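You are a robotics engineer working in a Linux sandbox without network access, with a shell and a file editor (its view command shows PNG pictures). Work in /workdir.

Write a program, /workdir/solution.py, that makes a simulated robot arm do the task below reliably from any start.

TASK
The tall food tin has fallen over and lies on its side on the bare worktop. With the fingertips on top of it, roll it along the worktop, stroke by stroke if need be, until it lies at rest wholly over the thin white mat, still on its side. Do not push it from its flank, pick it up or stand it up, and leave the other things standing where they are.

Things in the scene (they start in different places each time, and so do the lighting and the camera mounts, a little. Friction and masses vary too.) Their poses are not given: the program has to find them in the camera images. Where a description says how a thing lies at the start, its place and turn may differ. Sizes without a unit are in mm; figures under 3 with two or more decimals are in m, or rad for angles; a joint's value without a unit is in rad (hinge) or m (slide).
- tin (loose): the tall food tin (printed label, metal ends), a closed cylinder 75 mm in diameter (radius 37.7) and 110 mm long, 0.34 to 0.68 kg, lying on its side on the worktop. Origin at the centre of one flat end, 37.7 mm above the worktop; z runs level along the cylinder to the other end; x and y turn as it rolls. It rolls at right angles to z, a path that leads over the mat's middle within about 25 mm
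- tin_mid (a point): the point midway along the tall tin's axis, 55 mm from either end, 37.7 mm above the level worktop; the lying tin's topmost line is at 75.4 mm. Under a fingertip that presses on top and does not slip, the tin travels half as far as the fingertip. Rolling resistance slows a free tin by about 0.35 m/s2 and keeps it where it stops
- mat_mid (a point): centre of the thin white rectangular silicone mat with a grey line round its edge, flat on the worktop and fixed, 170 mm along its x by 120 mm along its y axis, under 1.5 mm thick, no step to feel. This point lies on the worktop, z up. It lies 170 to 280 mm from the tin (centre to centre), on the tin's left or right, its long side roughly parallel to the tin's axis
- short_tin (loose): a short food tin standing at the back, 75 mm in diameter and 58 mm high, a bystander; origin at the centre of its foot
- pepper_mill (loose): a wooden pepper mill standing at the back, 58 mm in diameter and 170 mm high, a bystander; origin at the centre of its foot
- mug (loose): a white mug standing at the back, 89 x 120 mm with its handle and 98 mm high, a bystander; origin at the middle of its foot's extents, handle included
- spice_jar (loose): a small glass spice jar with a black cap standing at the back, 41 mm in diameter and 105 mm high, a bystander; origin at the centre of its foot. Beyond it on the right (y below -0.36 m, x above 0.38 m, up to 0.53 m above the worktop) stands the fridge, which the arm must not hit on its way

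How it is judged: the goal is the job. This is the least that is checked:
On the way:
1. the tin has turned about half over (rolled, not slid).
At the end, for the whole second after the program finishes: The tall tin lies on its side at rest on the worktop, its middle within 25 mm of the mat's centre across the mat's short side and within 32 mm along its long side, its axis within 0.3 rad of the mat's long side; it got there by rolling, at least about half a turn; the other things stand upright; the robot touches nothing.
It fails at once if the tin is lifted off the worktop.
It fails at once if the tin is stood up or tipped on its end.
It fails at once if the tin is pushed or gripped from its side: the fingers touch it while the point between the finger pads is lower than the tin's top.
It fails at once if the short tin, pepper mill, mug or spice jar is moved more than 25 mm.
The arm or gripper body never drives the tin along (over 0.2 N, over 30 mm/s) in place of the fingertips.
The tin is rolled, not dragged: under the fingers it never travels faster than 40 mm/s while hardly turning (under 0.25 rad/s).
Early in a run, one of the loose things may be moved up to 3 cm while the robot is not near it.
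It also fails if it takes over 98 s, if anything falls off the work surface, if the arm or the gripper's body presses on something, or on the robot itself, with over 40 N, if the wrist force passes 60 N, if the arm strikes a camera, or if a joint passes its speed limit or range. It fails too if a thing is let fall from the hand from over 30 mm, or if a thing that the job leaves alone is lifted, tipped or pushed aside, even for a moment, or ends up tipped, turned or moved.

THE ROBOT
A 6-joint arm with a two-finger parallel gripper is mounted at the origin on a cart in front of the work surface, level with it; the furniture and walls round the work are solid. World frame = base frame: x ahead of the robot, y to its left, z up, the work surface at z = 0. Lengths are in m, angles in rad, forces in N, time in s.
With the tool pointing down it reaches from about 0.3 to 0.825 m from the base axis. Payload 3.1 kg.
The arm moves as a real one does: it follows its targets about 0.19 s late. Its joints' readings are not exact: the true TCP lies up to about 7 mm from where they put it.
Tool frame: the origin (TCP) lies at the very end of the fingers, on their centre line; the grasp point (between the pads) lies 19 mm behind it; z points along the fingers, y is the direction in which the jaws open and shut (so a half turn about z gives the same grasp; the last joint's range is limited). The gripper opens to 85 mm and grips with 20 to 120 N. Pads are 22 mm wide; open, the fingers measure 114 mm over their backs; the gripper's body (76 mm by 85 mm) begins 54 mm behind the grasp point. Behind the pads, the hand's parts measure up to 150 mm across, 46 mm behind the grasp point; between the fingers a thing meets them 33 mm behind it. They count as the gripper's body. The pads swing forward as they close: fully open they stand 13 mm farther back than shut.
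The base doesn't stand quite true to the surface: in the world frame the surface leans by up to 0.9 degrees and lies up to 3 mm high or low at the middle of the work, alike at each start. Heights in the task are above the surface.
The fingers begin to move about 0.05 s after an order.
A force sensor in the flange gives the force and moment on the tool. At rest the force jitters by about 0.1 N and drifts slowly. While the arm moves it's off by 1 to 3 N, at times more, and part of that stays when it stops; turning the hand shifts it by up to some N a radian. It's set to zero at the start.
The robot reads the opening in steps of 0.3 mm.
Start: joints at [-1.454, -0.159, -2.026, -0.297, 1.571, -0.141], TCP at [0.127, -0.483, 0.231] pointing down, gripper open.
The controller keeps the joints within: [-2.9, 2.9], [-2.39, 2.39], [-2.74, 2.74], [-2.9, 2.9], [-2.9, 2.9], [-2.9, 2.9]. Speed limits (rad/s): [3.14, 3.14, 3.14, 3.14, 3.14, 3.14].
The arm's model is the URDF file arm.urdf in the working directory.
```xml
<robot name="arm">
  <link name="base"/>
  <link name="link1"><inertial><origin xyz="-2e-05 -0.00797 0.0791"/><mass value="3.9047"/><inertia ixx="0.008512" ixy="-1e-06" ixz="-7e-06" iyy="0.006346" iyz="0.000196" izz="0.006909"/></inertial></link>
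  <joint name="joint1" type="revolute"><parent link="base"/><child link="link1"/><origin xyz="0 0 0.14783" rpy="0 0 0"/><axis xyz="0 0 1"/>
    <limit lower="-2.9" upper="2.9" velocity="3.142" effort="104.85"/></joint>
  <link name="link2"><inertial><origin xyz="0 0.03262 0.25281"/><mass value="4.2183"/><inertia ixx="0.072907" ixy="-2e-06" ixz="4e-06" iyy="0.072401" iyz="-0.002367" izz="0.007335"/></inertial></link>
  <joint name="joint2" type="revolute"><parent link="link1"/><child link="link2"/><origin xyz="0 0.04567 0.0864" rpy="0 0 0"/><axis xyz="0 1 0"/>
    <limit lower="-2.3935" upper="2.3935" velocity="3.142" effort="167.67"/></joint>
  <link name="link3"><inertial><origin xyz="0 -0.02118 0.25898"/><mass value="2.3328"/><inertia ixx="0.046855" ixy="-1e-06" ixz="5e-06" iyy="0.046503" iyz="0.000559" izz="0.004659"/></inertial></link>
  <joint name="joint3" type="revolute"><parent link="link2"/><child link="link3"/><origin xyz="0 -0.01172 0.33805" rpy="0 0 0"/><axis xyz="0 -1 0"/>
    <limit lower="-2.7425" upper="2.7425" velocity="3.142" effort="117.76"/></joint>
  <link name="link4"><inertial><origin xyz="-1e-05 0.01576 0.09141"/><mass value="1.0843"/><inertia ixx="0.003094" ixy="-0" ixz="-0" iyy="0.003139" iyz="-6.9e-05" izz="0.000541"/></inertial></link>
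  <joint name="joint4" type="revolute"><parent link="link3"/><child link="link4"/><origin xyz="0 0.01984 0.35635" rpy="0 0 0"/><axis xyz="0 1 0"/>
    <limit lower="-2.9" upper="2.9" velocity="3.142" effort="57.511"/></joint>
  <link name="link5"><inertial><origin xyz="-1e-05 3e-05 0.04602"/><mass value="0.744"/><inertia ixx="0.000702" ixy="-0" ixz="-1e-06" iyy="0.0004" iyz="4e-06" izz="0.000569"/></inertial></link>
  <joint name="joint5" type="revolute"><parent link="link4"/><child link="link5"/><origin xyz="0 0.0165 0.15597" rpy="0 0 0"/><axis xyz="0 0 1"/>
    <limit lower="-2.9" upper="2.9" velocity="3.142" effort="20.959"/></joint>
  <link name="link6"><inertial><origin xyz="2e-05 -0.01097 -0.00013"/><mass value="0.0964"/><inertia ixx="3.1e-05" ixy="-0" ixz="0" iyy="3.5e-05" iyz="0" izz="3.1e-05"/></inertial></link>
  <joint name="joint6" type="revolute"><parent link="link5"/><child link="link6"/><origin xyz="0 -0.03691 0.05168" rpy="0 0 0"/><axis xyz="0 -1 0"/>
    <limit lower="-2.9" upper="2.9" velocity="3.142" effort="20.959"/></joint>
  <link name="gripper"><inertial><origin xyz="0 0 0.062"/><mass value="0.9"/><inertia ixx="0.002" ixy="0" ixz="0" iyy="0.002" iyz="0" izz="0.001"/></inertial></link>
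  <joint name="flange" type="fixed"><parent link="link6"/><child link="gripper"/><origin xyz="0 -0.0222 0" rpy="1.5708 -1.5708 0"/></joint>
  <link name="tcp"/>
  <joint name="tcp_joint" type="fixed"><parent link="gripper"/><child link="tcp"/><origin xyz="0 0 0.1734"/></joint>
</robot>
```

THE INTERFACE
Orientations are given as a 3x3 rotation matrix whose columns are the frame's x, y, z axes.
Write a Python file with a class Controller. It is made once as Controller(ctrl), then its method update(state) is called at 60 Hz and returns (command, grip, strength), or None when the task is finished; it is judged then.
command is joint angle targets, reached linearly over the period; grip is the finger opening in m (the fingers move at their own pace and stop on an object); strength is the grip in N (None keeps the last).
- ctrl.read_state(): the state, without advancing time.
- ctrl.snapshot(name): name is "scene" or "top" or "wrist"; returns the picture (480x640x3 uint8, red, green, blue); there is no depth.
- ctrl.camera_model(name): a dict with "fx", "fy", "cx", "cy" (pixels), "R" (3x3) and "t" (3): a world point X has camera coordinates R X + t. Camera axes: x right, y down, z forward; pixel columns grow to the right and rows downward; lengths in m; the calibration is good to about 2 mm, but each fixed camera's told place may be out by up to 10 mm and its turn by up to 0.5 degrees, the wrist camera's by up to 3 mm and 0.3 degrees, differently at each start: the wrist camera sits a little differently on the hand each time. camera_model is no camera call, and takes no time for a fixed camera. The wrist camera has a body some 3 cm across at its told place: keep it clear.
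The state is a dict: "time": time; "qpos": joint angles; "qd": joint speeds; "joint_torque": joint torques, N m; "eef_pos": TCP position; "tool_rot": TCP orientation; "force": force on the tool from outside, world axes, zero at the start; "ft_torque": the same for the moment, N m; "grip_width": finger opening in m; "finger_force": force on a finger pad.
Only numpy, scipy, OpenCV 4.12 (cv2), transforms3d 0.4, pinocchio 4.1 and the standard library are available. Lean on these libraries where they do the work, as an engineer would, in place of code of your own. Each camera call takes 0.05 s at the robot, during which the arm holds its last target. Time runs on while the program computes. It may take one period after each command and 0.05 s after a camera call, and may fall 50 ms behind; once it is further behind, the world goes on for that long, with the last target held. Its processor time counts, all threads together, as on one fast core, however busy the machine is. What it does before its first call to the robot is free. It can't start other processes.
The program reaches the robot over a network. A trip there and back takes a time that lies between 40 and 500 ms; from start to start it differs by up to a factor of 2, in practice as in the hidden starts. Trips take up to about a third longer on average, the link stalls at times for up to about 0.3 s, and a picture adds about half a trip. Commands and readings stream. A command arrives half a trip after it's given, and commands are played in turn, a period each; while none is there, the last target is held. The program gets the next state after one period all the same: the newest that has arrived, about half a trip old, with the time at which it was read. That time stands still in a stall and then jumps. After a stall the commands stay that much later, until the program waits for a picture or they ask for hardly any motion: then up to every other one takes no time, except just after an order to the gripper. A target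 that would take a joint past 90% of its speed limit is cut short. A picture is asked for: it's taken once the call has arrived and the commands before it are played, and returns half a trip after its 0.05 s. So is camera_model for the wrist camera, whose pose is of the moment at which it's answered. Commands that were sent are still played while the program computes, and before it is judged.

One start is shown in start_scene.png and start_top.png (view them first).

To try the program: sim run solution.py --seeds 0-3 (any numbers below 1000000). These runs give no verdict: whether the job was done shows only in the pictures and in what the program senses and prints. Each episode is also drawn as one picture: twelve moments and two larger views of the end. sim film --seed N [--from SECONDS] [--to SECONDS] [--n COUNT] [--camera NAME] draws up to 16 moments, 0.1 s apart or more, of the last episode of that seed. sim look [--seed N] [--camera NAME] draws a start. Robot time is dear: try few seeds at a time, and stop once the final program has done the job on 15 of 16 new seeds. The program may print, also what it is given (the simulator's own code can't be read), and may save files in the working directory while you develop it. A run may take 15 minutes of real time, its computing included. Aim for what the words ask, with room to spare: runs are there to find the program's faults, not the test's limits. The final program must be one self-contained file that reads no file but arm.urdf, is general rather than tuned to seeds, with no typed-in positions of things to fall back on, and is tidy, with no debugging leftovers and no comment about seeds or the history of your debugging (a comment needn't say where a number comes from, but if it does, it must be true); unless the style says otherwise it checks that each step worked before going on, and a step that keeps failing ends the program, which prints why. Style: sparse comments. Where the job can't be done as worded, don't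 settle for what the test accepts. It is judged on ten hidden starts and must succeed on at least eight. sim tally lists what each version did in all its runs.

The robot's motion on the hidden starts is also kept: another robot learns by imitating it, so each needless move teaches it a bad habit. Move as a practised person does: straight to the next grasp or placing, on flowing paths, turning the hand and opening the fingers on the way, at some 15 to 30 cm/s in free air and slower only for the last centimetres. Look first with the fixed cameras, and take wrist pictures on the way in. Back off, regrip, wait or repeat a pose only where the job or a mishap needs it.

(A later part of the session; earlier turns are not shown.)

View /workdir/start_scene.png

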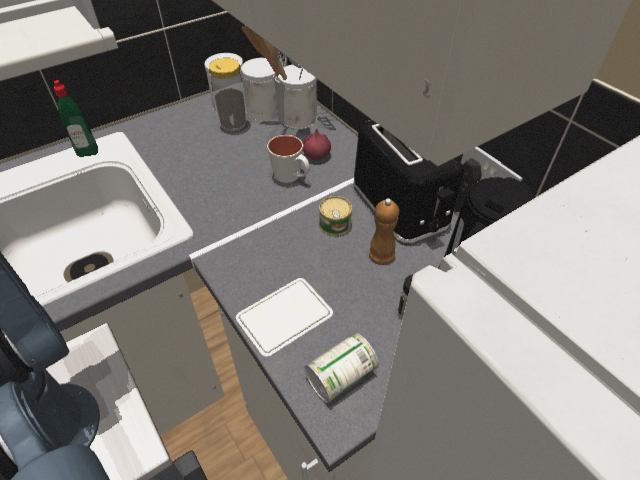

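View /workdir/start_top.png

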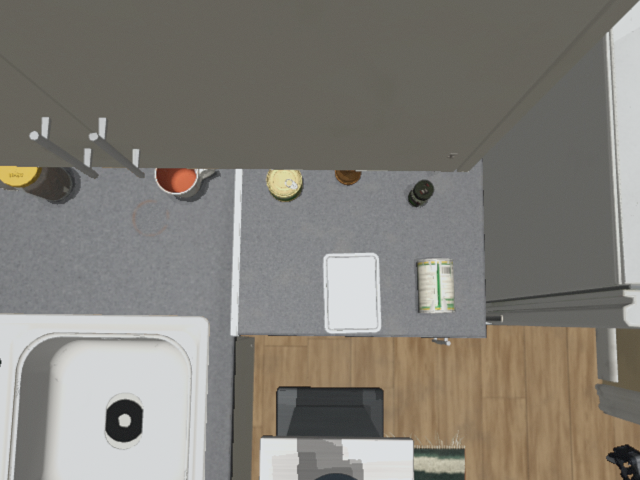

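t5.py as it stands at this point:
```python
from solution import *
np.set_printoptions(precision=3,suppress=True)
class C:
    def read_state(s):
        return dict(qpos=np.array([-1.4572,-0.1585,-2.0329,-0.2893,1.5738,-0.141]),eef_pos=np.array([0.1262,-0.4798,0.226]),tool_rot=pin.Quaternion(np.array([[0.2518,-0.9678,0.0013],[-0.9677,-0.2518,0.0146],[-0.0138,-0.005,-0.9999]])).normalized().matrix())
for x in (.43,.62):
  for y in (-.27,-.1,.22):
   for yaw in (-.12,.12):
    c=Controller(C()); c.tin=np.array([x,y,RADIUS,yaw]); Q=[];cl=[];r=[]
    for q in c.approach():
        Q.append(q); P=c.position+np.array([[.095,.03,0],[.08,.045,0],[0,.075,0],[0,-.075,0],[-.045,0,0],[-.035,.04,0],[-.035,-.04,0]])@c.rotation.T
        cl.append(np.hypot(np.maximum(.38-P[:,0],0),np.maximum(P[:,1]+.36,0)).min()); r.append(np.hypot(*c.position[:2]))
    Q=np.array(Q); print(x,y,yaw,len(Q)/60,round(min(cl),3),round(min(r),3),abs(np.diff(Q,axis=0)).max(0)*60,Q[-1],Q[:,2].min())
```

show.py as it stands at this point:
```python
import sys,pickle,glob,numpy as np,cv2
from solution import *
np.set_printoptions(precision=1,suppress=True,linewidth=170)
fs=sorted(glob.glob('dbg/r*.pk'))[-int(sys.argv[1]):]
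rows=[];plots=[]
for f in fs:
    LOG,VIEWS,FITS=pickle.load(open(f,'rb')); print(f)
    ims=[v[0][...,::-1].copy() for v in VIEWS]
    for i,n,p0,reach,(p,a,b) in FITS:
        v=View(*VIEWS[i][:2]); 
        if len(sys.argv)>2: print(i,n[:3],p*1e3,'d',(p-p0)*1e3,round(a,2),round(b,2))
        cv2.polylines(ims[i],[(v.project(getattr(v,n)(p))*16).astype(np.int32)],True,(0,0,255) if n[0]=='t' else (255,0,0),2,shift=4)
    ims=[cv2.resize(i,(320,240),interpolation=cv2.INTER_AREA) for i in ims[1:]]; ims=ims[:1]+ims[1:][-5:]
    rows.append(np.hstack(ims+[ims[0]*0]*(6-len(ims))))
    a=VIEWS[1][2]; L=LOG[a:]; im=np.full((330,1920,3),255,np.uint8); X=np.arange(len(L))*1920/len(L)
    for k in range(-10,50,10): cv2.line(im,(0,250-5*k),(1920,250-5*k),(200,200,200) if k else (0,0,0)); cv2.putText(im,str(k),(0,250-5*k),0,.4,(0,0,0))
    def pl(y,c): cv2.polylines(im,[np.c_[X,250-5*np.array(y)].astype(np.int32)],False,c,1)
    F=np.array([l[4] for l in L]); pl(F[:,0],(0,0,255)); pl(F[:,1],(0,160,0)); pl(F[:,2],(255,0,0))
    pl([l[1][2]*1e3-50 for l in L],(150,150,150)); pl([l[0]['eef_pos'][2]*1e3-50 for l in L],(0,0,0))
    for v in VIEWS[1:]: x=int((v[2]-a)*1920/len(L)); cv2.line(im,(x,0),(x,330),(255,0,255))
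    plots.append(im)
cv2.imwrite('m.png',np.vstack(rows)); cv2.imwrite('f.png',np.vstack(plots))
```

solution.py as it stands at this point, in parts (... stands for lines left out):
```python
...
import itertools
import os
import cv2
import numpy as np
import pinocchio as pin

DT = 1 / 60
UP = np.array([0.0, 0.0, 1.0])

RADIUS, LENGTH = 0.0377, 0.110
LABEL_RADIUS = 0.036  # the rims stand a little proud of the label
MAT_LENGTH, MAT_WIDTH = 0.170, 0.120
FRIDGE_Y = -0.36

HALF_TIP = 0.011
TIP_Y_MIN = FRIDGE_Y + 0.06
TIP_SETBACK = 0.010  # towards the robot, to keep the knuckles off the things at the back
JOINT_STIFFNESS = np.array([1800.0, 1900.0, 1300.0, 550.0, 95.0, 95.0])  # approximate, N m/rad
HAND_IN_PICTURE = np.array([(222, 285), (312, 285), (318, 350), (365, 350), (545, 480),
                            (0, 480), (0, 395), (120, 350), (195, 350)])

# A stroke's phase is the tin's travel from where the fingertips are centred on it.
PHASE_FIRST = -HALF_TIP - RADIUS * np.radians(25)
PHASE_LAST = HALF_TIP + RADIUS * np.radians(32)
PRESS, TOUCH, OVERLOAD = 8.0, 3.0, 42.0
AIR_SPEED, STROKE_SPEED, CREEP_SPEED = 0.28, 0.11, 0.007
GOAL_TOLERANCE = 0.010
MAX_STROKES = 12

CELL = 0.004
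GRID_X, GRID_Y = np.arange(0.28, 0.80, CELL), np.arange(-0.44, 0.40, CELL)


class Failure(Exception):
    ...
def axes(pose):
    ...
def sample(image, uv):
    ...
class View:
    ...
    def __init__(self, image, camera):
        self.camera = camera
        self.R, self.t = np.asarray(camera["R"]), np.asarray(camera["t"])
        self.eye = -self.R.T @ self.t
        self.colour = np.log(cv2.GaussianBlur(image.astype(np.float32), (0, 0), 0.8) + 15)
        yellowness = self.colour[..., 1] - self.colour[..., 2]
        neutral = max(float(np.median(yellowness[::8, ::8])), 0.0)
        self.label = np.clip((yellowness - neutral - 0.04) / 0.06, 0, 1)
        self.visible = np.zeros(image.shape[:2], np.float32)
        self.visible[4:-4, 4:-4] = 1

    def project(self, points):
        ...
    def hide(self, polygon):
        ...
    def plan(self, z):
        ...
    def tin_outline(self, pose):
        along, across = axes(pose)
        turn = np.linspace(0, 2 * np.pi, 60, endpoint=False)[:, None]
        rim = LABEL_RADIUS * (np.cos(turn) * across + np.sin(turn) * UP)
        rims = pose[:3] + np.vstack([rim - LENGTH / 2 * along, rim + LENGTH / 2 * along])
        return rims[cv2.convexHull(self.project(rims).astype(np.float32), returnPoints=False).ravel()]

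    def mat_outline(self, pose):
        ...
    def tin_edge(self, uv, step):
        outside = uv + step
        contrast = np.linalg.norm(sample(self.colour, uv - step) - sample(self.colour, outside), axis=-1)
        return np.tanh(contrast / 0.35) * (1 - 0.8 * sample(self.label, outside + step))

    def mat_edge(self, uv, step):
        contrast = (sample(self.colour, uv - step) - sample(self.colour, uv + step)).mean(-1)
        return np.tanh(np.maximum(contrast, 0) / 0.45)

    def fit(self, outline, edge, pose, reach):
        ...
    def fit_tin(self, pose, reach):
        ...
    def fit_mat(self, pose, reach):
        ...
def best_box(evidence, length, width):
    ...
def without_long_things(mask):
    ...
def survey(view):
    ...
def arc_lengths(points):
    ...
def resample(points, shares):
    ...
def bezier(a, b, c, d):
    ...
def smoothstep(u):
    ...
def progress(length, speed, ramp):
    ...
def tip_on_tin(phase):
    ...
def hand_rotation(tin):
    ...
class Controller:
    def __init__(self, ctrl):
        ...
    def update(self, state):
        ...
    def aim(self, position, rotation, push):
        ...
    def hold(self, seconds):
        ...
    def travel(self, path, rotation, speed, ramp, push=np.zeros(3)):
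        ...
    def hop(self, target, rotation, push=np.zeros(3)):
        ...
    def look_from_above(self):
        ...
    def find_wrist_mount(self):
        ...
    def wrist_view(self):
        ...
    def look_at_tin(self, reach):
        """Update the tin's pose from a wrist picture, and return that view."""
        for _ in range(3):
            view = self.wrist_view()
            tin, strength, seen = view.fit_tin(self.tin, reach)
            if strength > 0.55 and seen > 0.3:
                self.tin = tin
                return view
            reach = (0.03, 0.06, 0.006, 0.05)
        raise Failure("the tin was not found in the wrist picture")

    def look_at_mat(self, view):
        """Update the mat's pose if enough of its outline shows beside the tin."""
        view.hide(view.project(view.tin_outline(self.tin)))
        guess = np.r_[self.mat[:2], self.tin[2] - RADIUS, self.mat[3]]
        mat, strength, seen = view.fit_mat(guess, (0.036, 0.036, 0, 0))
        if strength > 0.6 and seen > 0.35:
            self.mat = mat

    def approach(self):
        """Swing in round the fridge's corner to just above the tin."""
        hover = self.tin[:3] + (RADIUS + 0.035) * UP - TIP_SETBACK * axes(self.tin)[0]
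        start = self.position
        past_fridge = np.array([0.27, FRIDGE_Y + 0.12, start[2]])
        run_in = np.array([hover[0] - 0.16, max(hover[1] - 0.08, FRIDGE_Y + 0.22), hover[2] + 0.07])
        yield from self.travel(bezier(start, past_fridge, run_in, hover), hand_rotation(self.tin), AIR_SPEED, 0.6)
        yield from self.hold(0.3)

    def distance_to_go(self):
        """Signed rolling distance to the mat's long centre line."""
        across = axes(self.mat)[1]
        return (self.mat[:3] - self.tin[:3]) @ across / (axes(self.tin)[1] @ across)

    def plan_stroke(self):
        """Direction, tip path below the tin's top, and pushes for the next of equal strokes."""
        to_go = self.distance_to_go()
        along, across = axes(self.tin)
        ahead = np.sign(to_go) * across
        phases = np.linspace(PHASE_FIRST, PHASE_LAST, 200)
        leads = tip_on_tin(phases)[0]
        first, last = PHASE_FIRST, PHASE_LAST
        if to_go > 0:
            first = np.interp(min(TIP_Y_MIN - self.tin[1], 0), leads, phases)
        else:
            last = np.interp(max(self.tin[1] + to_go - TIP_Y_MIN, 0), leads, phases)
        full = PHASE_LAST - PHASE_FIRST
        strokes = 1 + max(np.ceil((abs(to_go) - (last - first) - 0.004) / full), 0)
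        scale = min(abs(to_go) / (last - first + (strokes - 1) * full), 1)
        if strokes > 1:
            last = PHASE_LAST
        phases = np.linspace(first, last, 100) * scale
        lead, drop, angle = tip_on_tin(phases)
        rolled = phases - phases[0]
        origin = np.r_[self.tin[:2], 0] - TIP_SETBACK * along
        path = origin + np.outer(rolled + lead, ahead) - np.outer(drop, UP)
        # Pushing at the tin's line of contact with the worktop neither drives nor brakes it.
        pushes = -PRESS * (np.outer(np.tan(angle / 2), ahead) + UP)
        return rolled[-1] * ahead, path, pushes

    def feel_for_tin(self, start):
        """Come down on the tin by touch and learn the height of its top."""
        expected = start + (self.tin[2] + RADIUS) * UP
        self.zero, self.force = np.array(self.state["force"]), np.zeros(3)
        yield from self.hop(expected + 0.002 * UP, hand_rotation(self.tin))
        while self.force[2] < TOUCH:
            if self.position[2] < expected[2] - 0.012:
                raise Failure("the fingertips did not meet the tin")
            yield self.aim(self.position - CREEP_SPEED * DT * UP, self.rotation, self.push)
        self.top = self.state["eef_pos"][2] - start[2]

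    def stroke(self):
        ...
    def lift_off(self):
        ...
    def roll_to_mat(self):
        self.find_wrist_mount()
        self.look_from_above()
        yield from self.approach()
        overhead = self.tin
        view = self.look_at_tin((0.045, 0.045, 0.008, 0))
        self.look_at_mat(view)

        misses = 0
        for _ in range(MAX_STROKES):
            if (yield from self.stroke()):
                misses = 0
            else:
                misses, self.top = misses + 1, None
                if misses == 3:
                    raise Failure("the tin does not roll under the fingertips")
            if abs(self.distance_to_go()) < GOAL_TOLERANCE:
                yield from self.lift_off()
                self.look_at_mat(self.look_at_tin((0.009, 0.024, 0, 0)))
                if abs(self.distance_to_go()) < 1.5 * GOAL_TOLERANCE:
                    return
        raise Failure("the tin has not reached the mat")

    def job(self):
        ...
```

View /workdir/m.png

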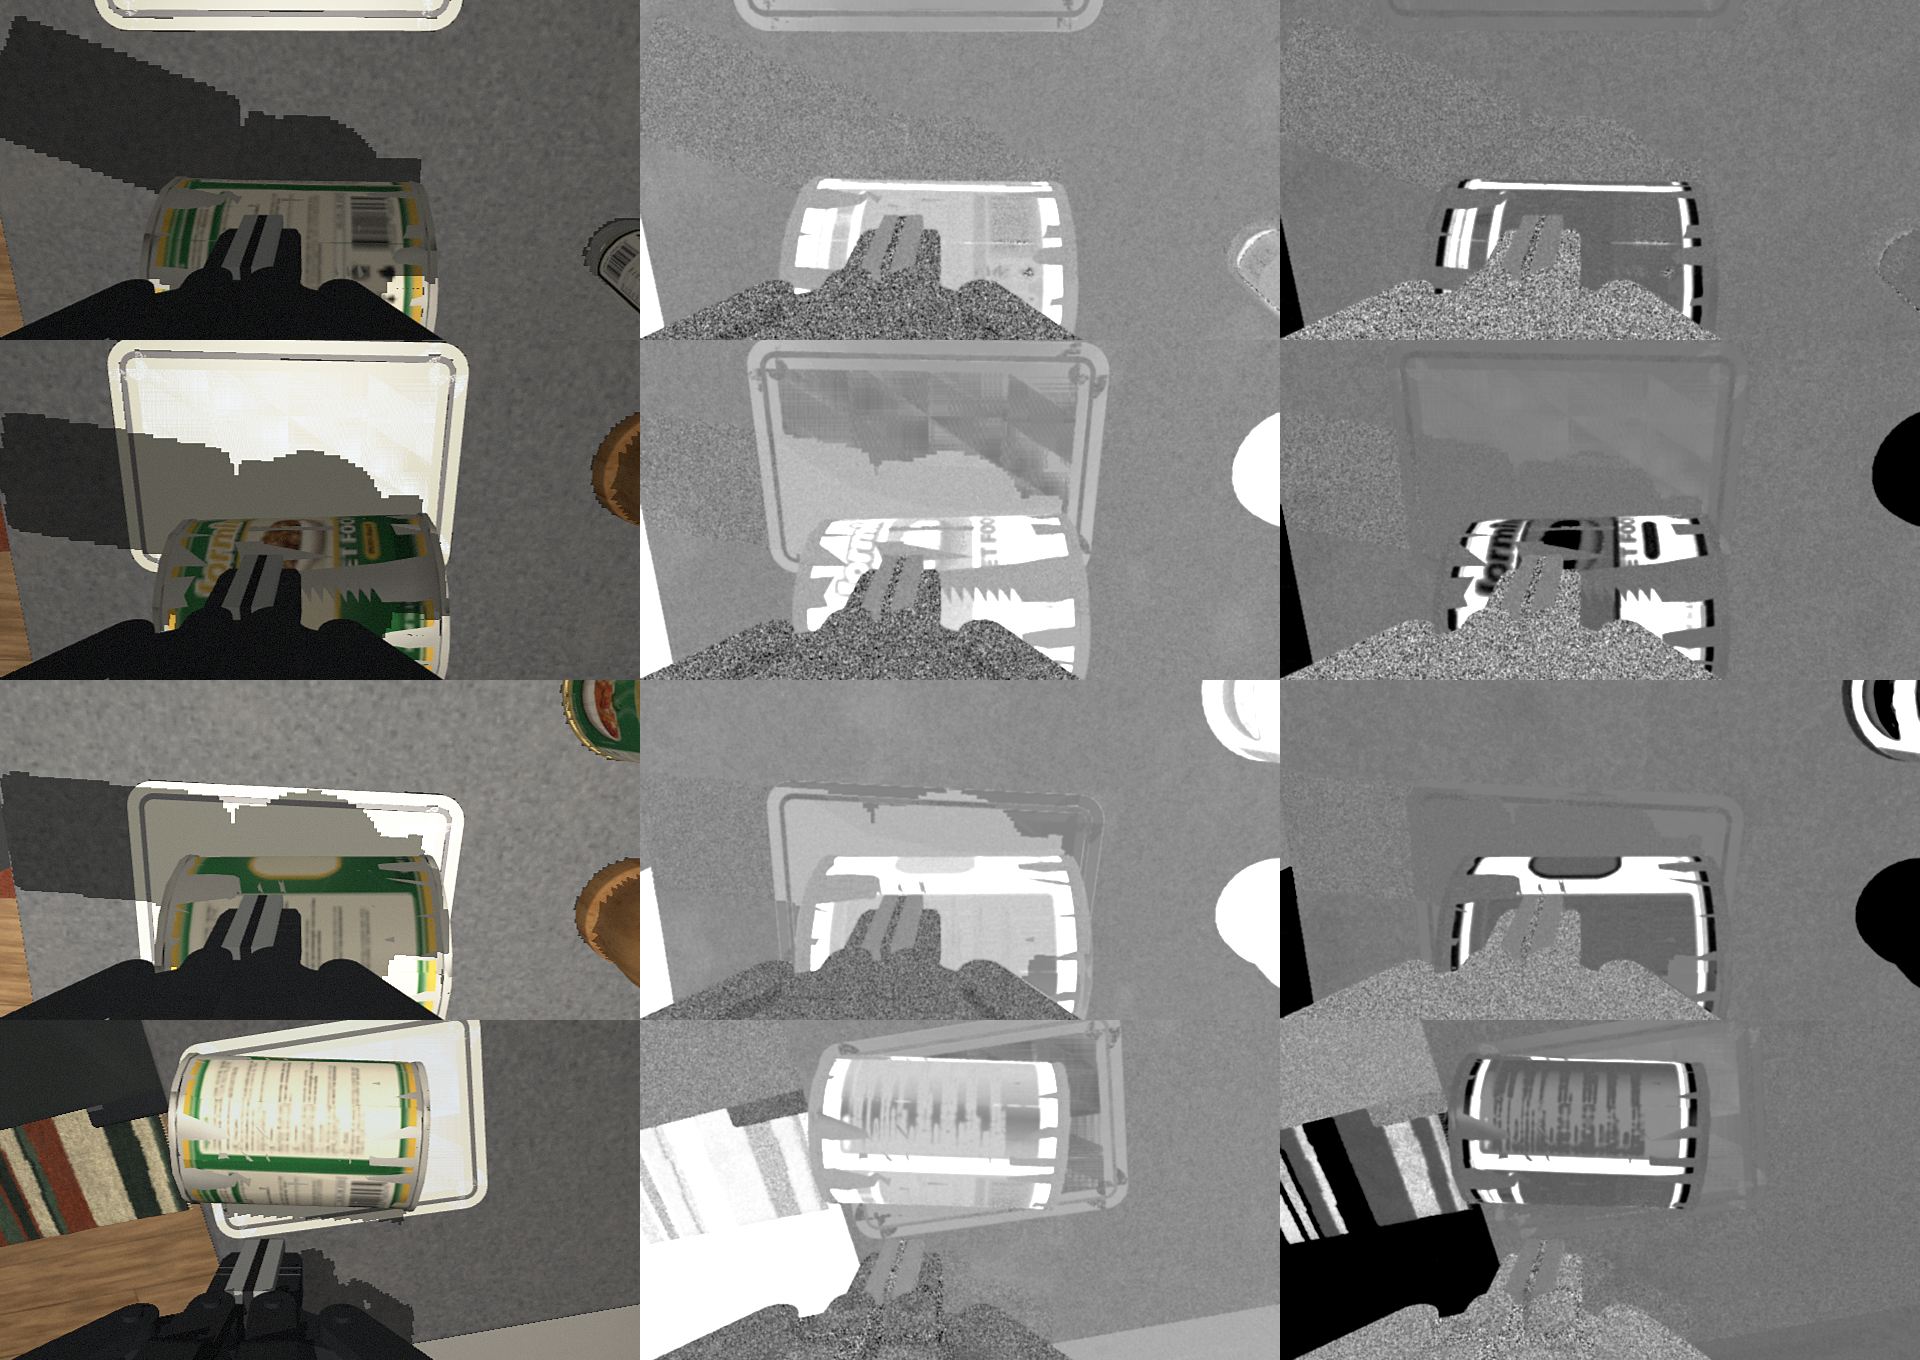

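```bash
cd /workdir; python - <<'E'
s=open('solution.py').read()
def rep(a,b):
    global s
    assert s.count(a)==1,a
    s=s.replace(a,b)
rep('''        yellowness = self.colour[..., 1] - self.colour[..., 2]
        neutral = max(float(np.median(yellowness[::8, ::8])), 0.0)
        self.label = np.clip((yellowness - neutral - 0.04) / 0.06, 0, 1)
''','''        # The label is yellower than the worktop and the mat, in light and in shadow alike.
        yellowness = cv2.blur(self.colour[..., 1] - self.colour[..., 2], (3, 3))
        neutral = float(np.percentile(yellowness[::8, ::8], 40))
        self.label = np.clip((yellowness - neutral - 0.10) / 0.06, 0, 1)
        self.near_label = cv2.dilate(self.label, np.ones((7, 25), np.uint8))
        self.yellowness = yellowness
''')
rep('''        outside = uv + step
        contrast = np.linalg.norm(sample(self.colour, uv - step) - sample(self.colour, outside), axis=-1)
        return np.tanh(contrast / 0.35) * (1 - 0.8 * sample(self.label, outside + step))
''','''        inside, outside = uv - step, uv + step
        contrast = np.abs(sample(self.brightness, inside) - sample(self.brightness, outside))
        tint = np.maximum(sample(self.yellowness, inside) - sample(self.yellowness, outside), 0)
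        return (np.tanh(contrast / 0.45 + tint / 0.12) * (0.35 + 0.65 * sample(self.near_label, inside))
                * (1 - 0.7 * sample(self.label, outside + step)))
''')
rep('''(sample(self.colour, uv - step) - sample(self.colour, uv + step)).mean(-1)''','''sample(self.brightness, uv - step) - sample(self.brightness, uv + step)''')
rep('''        # The label is yellower''','''        self.brightness = self.colour @ np.full(3, 1 / 3, np.float32)
        # The label is yellower''')
rep('''        return np.tanh(np.maximum(contrast, 0) / 0.45)''','''        return np.tanh(np.maximum(contrast, 0) / 0.45)''')
rep('''        past_fridge = np.array([0.27, FRIDGE_Y + 0.12, start[2]])
        run_in = np.array([hover[0] - 0.16, max(hover[1] - 0.08, FRIDGE_Y + 0.22), hover[2] + 0.07])
''','''        past_fridge = np.array([FRIDGE_X - 0.12 + 0.12 * max(hover[1], 0), FRIDGE_Y + 0.13, start[2]])
        run_in = np.array([min(hover[0] - 0.08, FRIDGE_X + 0.2 * hover[1]), max(hover[1] - 0.08, FRIDGE_Y + 0.26),
                           hover[2] + 0.07])
''')
rep("FRIDGE_Y = -0.36","FRIDGE_X, FRIDGE_Y = 0.38, -0.36")
rep('''        pushes = -PRESS * (np.outer(np.tan(angle / 2), ahead) + UP)
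''','''        # Friction in the joints adds to the push while the tin lifts the tips, so less is asked there.
        press = PRESS * np.interp(np.linspace(0, 1, 100), [0, 0.15, 0.55, 0.85], [1, 0.4, 0.4, 1.1])
        pushes = -press[:, None] * (np.outer(np.tan(angle / 2), ahead) + UP)
        side = np.interp(np.linspace(0, 1, 100), [0, 0.15, 0.4, 0.7, 1], [0, -1, -1, 1, 1])
        pushes += np.outer(self.steering(to_go) * side, along)
''')
rep('''    def plan_stroke(self):''','''    def steering(self, to_go):
        """Force along the tin's axis that turns its path away from the robot.

        It is applied towards the robot while the tips trail the tin, and away once they lead.
        """
        offset = (self.mat[:3] - self.tin[:3]) @ axes(self.mat)[0]
        wanted = np.clip(offset / max(abs(to_go), 0.15), -0.12, 0.12)
        heading = np.sign(to_go) * (self.mat[3] - self.tin[3])
        g = np.clip(STEER_BIAS + STEER_GAIN * (wanted - heading), -STEER_LIMIT, STEER_LIMIT)
        print("steer", round(wanted, 3), round(heading, 3), round(g, 1))
        return g

    def plan_stroke(self):''')
rep("GOAL_TOLERANCE = 0.010","STEER_BIAS, STEER_GAIN, STEER_LIMIT = 4.0, 80.0, 10.0\nGOAL_TOLERANCE = 0.010")
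rep('''        self.zero, self.force = np.array(self.state["force"]), np.zeros(3)
        yield from self.hop(expected + 0.002 * UP, hand_rotation(self.tin))
''','''        yield from self.hop(expected + 0.001 * UP, hand_rotation(self.tin))
''')
rep('''        overhead = self.tin
''','''        self.zero, self.force = self.zero + self.force, np.zeros(3)
''')
rep('''                misses, self.top = misses + 1, None
''','''                misses, self.top = misses + 1, None
                yield from self.lift_off()
''')
rep("if strength > 0.6 and seen > 0.35:","if strength > 0.65 and seen > 0.2:")
open('solution.py','w').write(s)
E
python t5.py
cat > refit.py <<'E'
import sys,pickle,glob,time
from solution import *
np.set_printoptions(precision=1,suppress=True,linewidth=170)
out=[]
for f in sorted(glob.glob('dbg/r*.pk'))[int(sys.argv[1]):int(sys.argv[2])]:
    LOG,VIEWS,FITS=pickle.load(open(f,'rb'))
    for i,n,p0,reach,(p,a,b) in FITS:
        if i==0 or n[0]!='t': continue
        v=View(*VIEWS[i][:2]); v.hide(HAND_IN_PICTURE); t=time.time()
        r=v.fit_tin(p0,(max(reach[0],.009),.06,reach[2],reach[3])); t=time.time()-t
        alt=[v.fit_tin(r[0]+[0,d,0,0],(.009,.012,0,.05)) for d in (-.035,.035,.055)]
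        print(f[-8:],i,(r[0]-p0)*1e3,(r[0]-p)*1e3,round(r[1],2),round(r[2],2),'alt',[round(float(x[1]),2) for x in alt],round(t,2))
        im=VIEWS[i][0][...,::-1].copy(); cv2.polylines(im,[(v.project(v.tin_outline(r[0]))*16).astype(np.int32)],True,(0,0,255),1,shift=4); out.append(cv2.resize(im[100:430,100:530],None,fx=.75,fy=.75,interpolation=cv2.INTER_AREA))
out+=[out[0]*0]*(-len(out)%6)
cv2.imwrite('m.png',np.vstack([np.hstack(out[i:i+6]) for i in range(0,len(out),6)]))
E
python refit.py 0 2
```

View /workdir/m.png

```text
0.43 -0.27 -0.12 2.7 0.047 0.359 [0.758 1.241 0.452 0.999 0.005 1.575] [-0.711  0.039 -2.23  -0.698  1.571 -2.161] -2.435194680972273
0.43 -0.27 0.12 2.7 0.044 0.359 [0.757 1.239 0.451 0.999 0.006 1.711] [-0.714  0.043 -2.226 -0.698  1.571 -2.405] -2.434548372912852
0.43 -0.1 -0.12 2.75 0.064 0.353 [0.775 0.951 0.449 0.877 0.005 1.064] [-0.395 -0.175 -2.426 -0.68   1.571 -1.845] -2.472281321438957
0.43 -0.1 0.12 2.75 0.065 0.353 [0.774 0.955 0.448 0.883 0.006 1.196] [-0.4   -0.173 -2.425 -0.681  1.571 -2.091] -2.4713431043947898
0.43 0.22 -0.12 3.683333333333333 0.079 0.309 [0.91  0.963 0.446 0.658 0.004 0.577] [ 0.336 -0.033 -2.302 -0.699  1.571 -1.115] -2.5183134563169136
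0.43 0.22 0.12 3.6666666666666665 0.077 0.309 [0.908 0.963 0.445 0.661 0.004 0.666] [ 0.331 -0.036 -2.305 -0.698  1.571 -1.36 ] -2.517835830193308
0.62 -0.27 -0.12 3.25 0.047 0.369 [0.753 1.005 0.834 0.612 0.003 1.141] [-0.521  0.476 -1.663 -0.568  1.571 -1.971] -2.3860569353279604
0.62 -0.27 0.12 3.25 0.044 0.369 [0.753 1.005 0.835 0.613 0.004 1.245] [-0.524  0.479 -1.659 -0.567  1.571 -2.215] -2.385398481318804
0.62 -0.1 -0.12 3.3 0.054 0.369 [0.755 0.892 0.705 0.52  0.003 0.936] [-0.275  0.354 -1.841 -0.625  1.571 -1.725] -2.387490783373663
0.62 -0.1 0.12 3.283333333333333 0.054 0.369 [0.755 0.894 0.706 0.521 0.003 1.041] [-0.278  0.355 -1.84  -0.624  1.571 -1.969] -2.386868846391997
0.62 0.22 -0.12 4.016666666666667 0.065 0.345 [0.815 0.808 0.737 0.433 0.004 0.669] [ 0.239  0.432 -1.729 -0.59   1.571 -1.211] -2.426367205083097
0.62 0.22 0.12 4.016666666666667 0.064 0.345 [0.814 0.808 0.735 0.433 0.004 0.746] [ 0.236  0.43  -1.732 -0.591  1.571 -1.455] -2.4255490181761235
92031.pk 1 [ 1.1  2.3 -2.   0. ] [ -3.4  -1.9 -10.5   0. ] 0.61 0.87 alt [0.49, 0.31, 0.15] 0.38
92031.pk 2 [ 0.3  6.7 -3.  -6.2] [ 0.  -0.4 -1.  -6.2] 0.66 0.56 alt [0.61, 0.13, 0.32] 0.05
92031.pk 3 [-1.3 -2.9 -4.5 37.5] [-3.5 -5.9 -4.5 12.5] 0.53 0.56 alt [0.5, 0.26, 0.17] 0.05
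92031.pk 4 [ 0.4  0.  -1.5 37.5] [-0.4 -0.4 -1.   6.3] 0.57 0.58 alt [0.55, 0.19, 0.18] 0.05
92031.pk 5 [ 1.1  0.4 -2.   6.2] [  4.5 -24.1  -4.   62.5] 0.59 0.58 alt [0.4, 0.24, 0.16] 0.05
92031.pk 6 [  2.9 -24.1  -7.   43.8] [  1.6 -47.4  -9.   37.5] 0.59 0.7 alt [0.31, 0.26, 0.25] 0.06
92035.pk 1 [-3.6 -2.3  4.  12.5] [-0.   0.   0.5 -6.3] 0.72 0.86 alt [0.55, 0.33, 0.13] 0.36
92035.pk 2 [ -2.4  -6.2  -3.5 -12.5] [-1.9  0.2 -3.5 -6.2] 0.52 0.89 alt [0.29, 0.25, 0.18] 0.06
92035.pk 3 [  1.1   3.3   1.5 -43.8] [ 0. -0.  0.  0.] 0.56 0.89 alt [0.31, 0.25, 0.27] 0.05
92035.pk 4 [ -0.7  -2.5   0.  -37.5] [ -0.1  -0.4  -0.5 -12.5] 0.53 0.89 alt [0.27, 0.24, 0.22] 0.06
92035.pk 5 [ -3.4  -3.3  -7.  -62.5] [ -0.7  -5.2  -9.5 -12.5] 0.61 0.89 alt [0.19, 0.19, 0.48] 0.05
92035.pk 6 [ -7.   3.   0. -50.] [-6.4  2.1  3.  -6.2] 0.55 0.9 alt [0.21, 0.13, 0.29] 0.06
92035.pk 7 [1.1 2.8 2.  6.3] [-1.2 -0.1  5.  -6.3] 0.61 1.0 alt [0.21, 0.4, 0.18] 0.05
```

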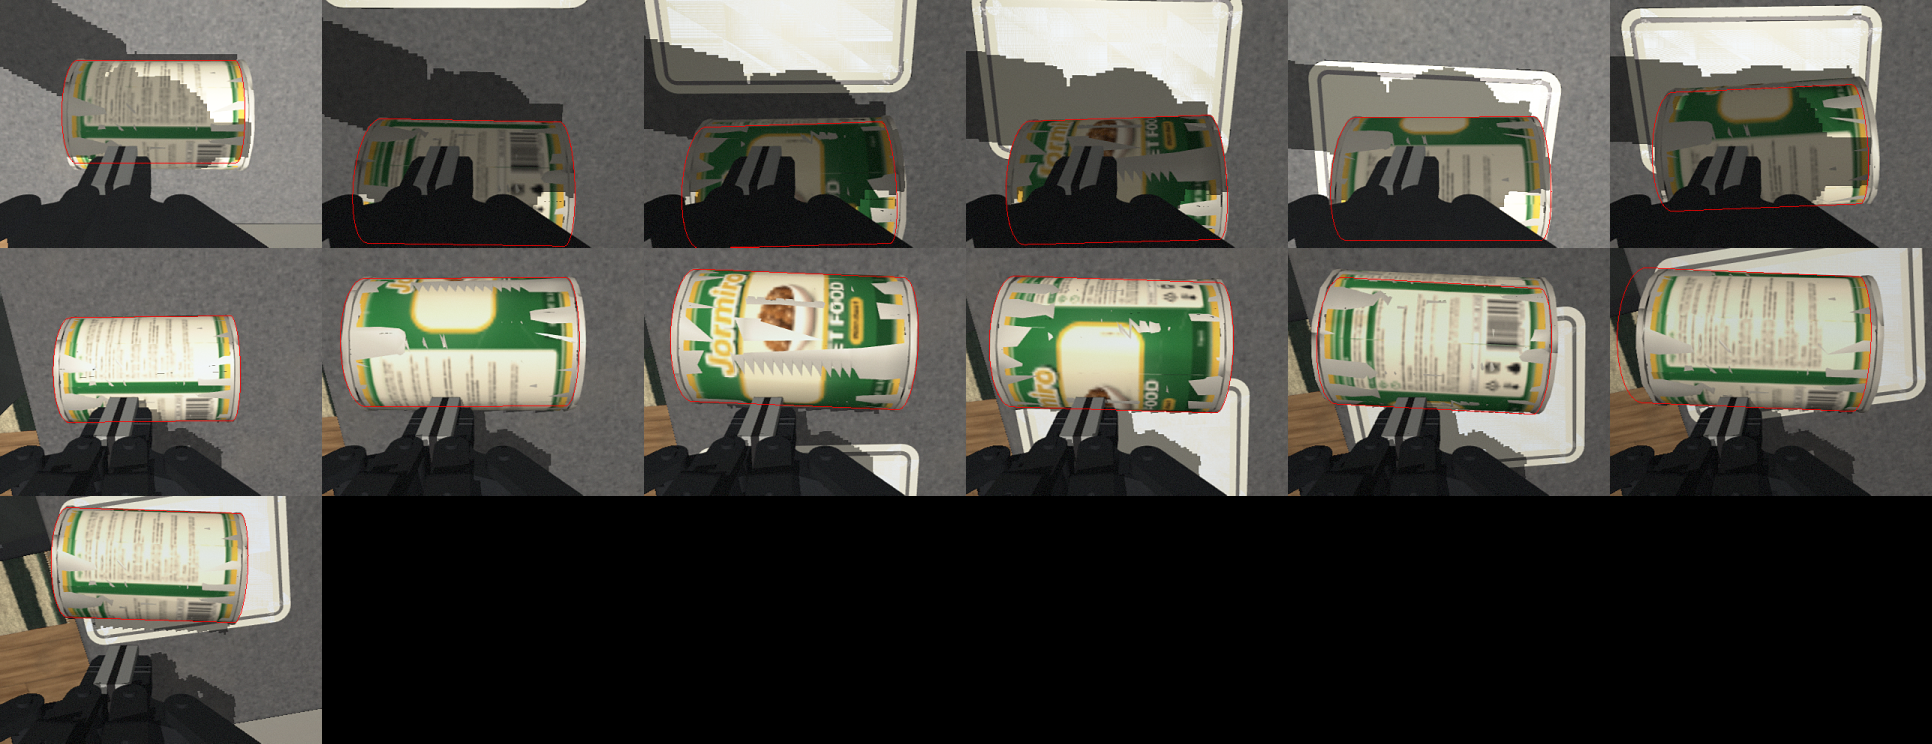

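```bash
cd /workdir; python - <<'E'
s=open('solution.py').read()
def rep(a,b):
    global s
    assert s.count(a)==1,a
    s=s.replace(a,b)
rep("LABEL_RADIUS = 0.036  # the rims stand a little proud of the label","LABEL_RADIUS, LABEL_LENGTH = 0.036, 0.102")
rep("rim - LENGTH / 2 * along, rim + LENGTH / 2 * along","rim - LABEL_LENGTH / 2 * along, rim + LABEL_LENGTH / 2 * along")
rep("np.ones((7, 25), np.uint8)","np.ones((7, 15), np.uint8)")
rep("contrast / 0.45 + tint / 0.12","contrast / 0.6 + tint / 0.12")
open('solution.py','w').write(s)
E
cat > t7.py <<'E'
import pickle,glob,solution
from solution import *
np.set_printoptions(precision=1,suppress=True,linewidth=200)
D=[]
for f in sorted(glob.glob('dbg/r*.pk')):
    LOG,VIEWS,FITS=pickle.load(open(f,'rb'))
    for i,n,p0,reach,(p,a,b) in FITS:
        if i==0 or n[0]!='t': continue
        v=View(*VIEWS[i][:2]); v.hide(HAND_IN_PICTURE); D.append((v,p0))
for L in (.098,.099,.100,.101,.102,.103,.104):
    solution.LABEL_LENGTH=L
    r=[v.fit_tin(p,(.009,.027,.008,.05)) for v,p in D]
    print(L,np.mean([x[1] for x in r]).round(3),np.array([x[0][2] for x in r])*1e3)
E
python t7.py
```

```text
0.098 0.682 [48.7 47.7 47.7 45.2 45.2 47.2 45.2 44.2 45.2 45.2 46.2 46.2 48.2]
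0.099 0.677 [47.7 46.7 37.2 44.2 43.2 45.7 43.7 42.7 44.7 44.2 47.2 44.7 46.7]
0.1 0.661 [46.2 44.7 46.2 42.7 41.7 43.2 42.7 41.7 45.2 43.2 46.7 46.2 44.2]
0.101 0.646 [44.2 42.2 49.2 41.2 40.2 42.2 40.7 42.7 44.2 44.7 43.2 42.2 43.7]
0.102 0.643 [42.2 41.2 45.2 39.2 38.7 41.2 38.7 41.7 43.7 43.2 37.7 40.7 43.7]
0.103 0.631 [39.2 40.7 46.2 37.7 37.2 39.2 36.7 38.2 41.7 38.7 38.2 42.2 42.2]
0.104 0.63 [37.7 37.2 36.2 36.2 35.7 38.2 44.2 38.2 40.7 45.7 37.2 37.2 37.7]
```

```bash
cd /workdir; sed -i 's/LABEL_LENGTH = 0.036, 0.102/LABEL_LENGTH = 0.036, 0.0985/; s/if strength > 0.55 and seen > 0.3/if strength > 0.5 and seen > 0.3/' solution.py; python refit.py 0 2; python t3.py | head -12
```

```text
92031.pk 1 [4.5 4.2 9.  0. ] [-0.   0.   0.5  0. ] 0.7 0.83 alt [0.51, 0.28, 0.14] 0.41
92031.pk 2 [ 0.3  7.1 -1.5 -6.2] [ 0.   0.   0.5 -6.2] 0.81 0.55 alt [0.57, 0.19, 0.13] 0.06
92031.pk 3 [  1.5   1.1   1.  -31.2] [ -0.7  -1.8   1.  -56.2] 0.54 0.55 alt [0.54, 0.24, 0.18] 0.06
92031.pk 4 [ 0.7  0.  -1.  18.8] [  0.   -0.4  -0.5 -12.5] 0.64 0.57 alt [0.5, 0.2, 0.22] 0.06
92031.pk 5 [ 1.4  0.8 -1.   6.2] [  4.8 -23.8  -3.   62.5] 0.77 0.57 alt [0.32, 0.25, 0.14] 0.06
92031.pk 6 [  6.6 -21.3  -1.5   6.3] [  5.2 -44.6  -3.5   0. ] 0.59 0.69 alt [0.25, 0.23, 0.24] 0.07
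92035.pk 1 [-3.6 -2.3  4.  18.7] [-0.   0.   0.5 -0. ] 0.75 0.84 alt [0.63, 0.31, 0.15] 0.18
92035.pk 2 [-0.1 -6.   0.  -6.3] [0.4 0.3 0.  0. ] 0.69 0.88 alt [0.29, 0.26, 0.17] 0.06
92035.pk 3 [  1.1   3.3   1.  -43.8] [ 0.  -0.  -0.5  0. ] 0.71 0.89 alt [0.29, 0.27, 0.25] 0.06
92035.pk 4 [ -0.8  -2.9  -0.5 -43.7] [ -0.1  -0.7  -1.  -18.7] 0.65 0.88 alt [0.27, 0.26, 0.23] 0.06
92035.pk 5 [ -1.3   1.3   0.  -50. ] [ 1.4 -0.7 -2.5  0. ] 0.62 0.89 alt [0.18, 0.16, 0.52] 0.06
92035.pk 6 [ -0.6   0.5  -3.  -31.2] [-0.  -0.3  0.  12.5] 0.67 0.89 alt [0.15, 0.23, 0.13] 0.06
92035.pk 7 [ 1.5  2.7  2.5 12.5] [-0.8 -0.2  5.5 -0. ] 0.68 1.0 alt [0.36, 0.38, 0.15] 0.05
0.11510181427001953 [[0.52 0.51 0.57 0.52]
 [0.72 0.51 0.59 0.55]
 [0.72 0.54 0.65 0.56]
 [0.75 0.54 0.65 0.56]
 [0.76 0.56 0.66 0.56]] [[52 15  8 71]
 [14 24 26 69]
 [65 54 25 15]
 [53 82 54 79]
 [45 22 64 83]]
[ 0.4793  0.0946  0.0452 -0.0813] 0.76047075 0.85 [0.484 0.096 0.13 ] 0.18750977516174316
[ 0.479   0.0946  0.0437 -0.0813] 0.7828666 0.7315625 [0.4841 0.096  0.0921] 0.14921140670776367
[ 0.4801  0.0945  0.0427 -0.0813] 0.8137118 0.67 [0.4853 0.0963 0.0803] 0.13379955291748047
```

```bash
cd /workdir; cat solution.py devtail.py > dev.py; sim run dev.py --seeds 2-3; python show.py 2 v
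```

View /workdir/m.png

View /workdir/f.png

```text
seed 2: ran (21.99 s, 0.88 s of it while the program computed)
  peaks (forces smoothed over 0.04 s; joint_speed as a share of its limit): {'wrist_N': 31.85, 'joint_speed': 0.26}
  printed:
    steer 0.006 -0.013 5.5
    steer 0.008 -0.019 6.1
    steer 0.008 -0.044 8.2
    steer -0.013 -0.063 8.0
    steer 0.009 -0.069 10.0
    Tin on the mat: -5 mm along and 1 mm across from its centre.
    /workdir/dbg/r17992194027.pk
seed 3: ran (19.29 s, 0.83 s of it while the program computed)
  peaks (forces smoothed over 0.04 s; joint_speed as a share of its limit): {'wrist_N': 25.32, 'joint_speed': 0.37}
  printed:
    steer -0.062 0.006 -1.4
    steer -0.05 0.019 -1.5
    steer -0.065 -0.019 0.3
    steer -0.066 -0.044 2.2
    Tin on the mat: 9 mm along and -1 mm across from its centre.
    /workdir/dbg/r17992193968.pk
seed 2 drawn, picture: /workdir/pics/film_6_2.png
seed 3 drawn, picture: /workdir/pics/film_6_3.png
2 run
dbg/r17992193968.pk
0 mat [513.1  10.5   7.   12.5] d [ 1.1 -1.5  7.  12.5] 0.72 1.0
0 tin [ 525.5 -206.5   42.7   -6.2] d [  1.5   1.5   5.  -18.8] 0.65 1.0
1 tin [ 528.5 -197.5   48.7    6.3] d [ 3.1  9.   6.  12.5] 0.65 0.85
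1 mat [513.1  10.5  11.   12.5] d [0. 0. 0. 0.] 0.0 0.0
2 tin [ 528.2 -139.5   46.7   -0. ] d [-0.   6.  -2.  -6.3] 0.76 0.55
2 mat [517.1  21.    8.   18.8] d [ 4.  10.6 -1.   6.3] 0.8 0.44
3 tin [528.2 -84.4  45.7  31.3] d [ 0.   1.5 -1.  31.3] 0.6 0.56
3 mat [517.1  19.5   8.   12.5] d [ 0.  -1.5  0.  -6.2] 0.81 0.64
4 tin [527.7 -33.5  45.7  56.3] d [ 1.2 -1.1  0.  25. ] 0.6 0.56
4 mat [517.1  19.9   8.   12.5] d [-0.   0.4  0.   0. ] 0.75 0.75
5 tin [526.8  22.   44.2  50. ] d [ 2.1  2.  -1.5 -6.2] 0.75 0.58
5 mat [517.5  21.1   8.   12.5] d [0.4 1.1 1.5 0. ] 0.66 0.66
6 tin [527.3  20.5  45.7  68.8] d [ 0.4 -1.5  1.5 18.8] 0.78 0.67
6 mat [517.9  21.4  10.   18.8] d [0.4 0.4 2.  6.2] 0.72 0.71
dbg/r17992194027.pk
0 mat [ 464.5 -154.9    7.   -68.8] d [  0.5   1.1   7.  -68.8] 0.71 1.0
0 tin [ 484.1   96.7   44.7 -100. ] d [  0.1   0.7   7.  -31.3] 0.64 1.0
1 tin [480.   94.1  44.2 -81.3] d [-4.  -2.6 -0.5 18.8] 0.75 0.84
1 mat [ 464.5 -154.9    6.5  -68.8] d [0. 0. 0. 0.] 0.0 0.0
2 tin [476.4  40.2  43.2 -87.5] d [ 0.4 -4.2 -1.  -6.3] 0.66 0.88
2 mat [ 464.5 -154.9    5.5  -68.8] d [0. 0. 0. 0.] 0.0 0.0
3 tin [ 473.4   -6.3   44.7 -112.5] d [  1.3   2.2   1.5 -25. ] 0.71 0.89
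3 mat [ 463.3 -161.2    3.5  -68.8] d [-1.2 -6.3 -3.5  0. ] 0.71 0.14
4 tin [ 469.9  -57.4   44.7 -118.8] d [ 2.1 -1.7  0.  -6.3] 0.67 0.89
4 mat [ 462.1 -162.6    7.5  -56.3] d [-2.4 -7.7  0.5 12.5] 0.73 0.23
5 tin [ 465.  -105.5   46.7 -131.3] d [  1.3   4.4   2.  -12.5] 0.63 0.89
5 mat [ 463.  -159.7    9.   -62.5] d [ 0.9  3.   0.  -6.3] 0.71 0.37
6 tin [ 456.5 -164.5   45.7 -131.3] d [-1.4 -5.1 -1.   0. ] 0.76 0.88
6 mat [ 451.9 -162.    10.   -56.3] d [-11.   -2.3   2.    6.2] 0.61 0.78
7 tin [ 457.4 -157.8   48.2 -143.8] d [  0.9   6.7   2.5 -12.5] 0.72 1.0
7 mat [ 462.6 -159.3    9.5  -62.5] d [-0.4  0.4 -1.   0. ] 0.69 0.96
```

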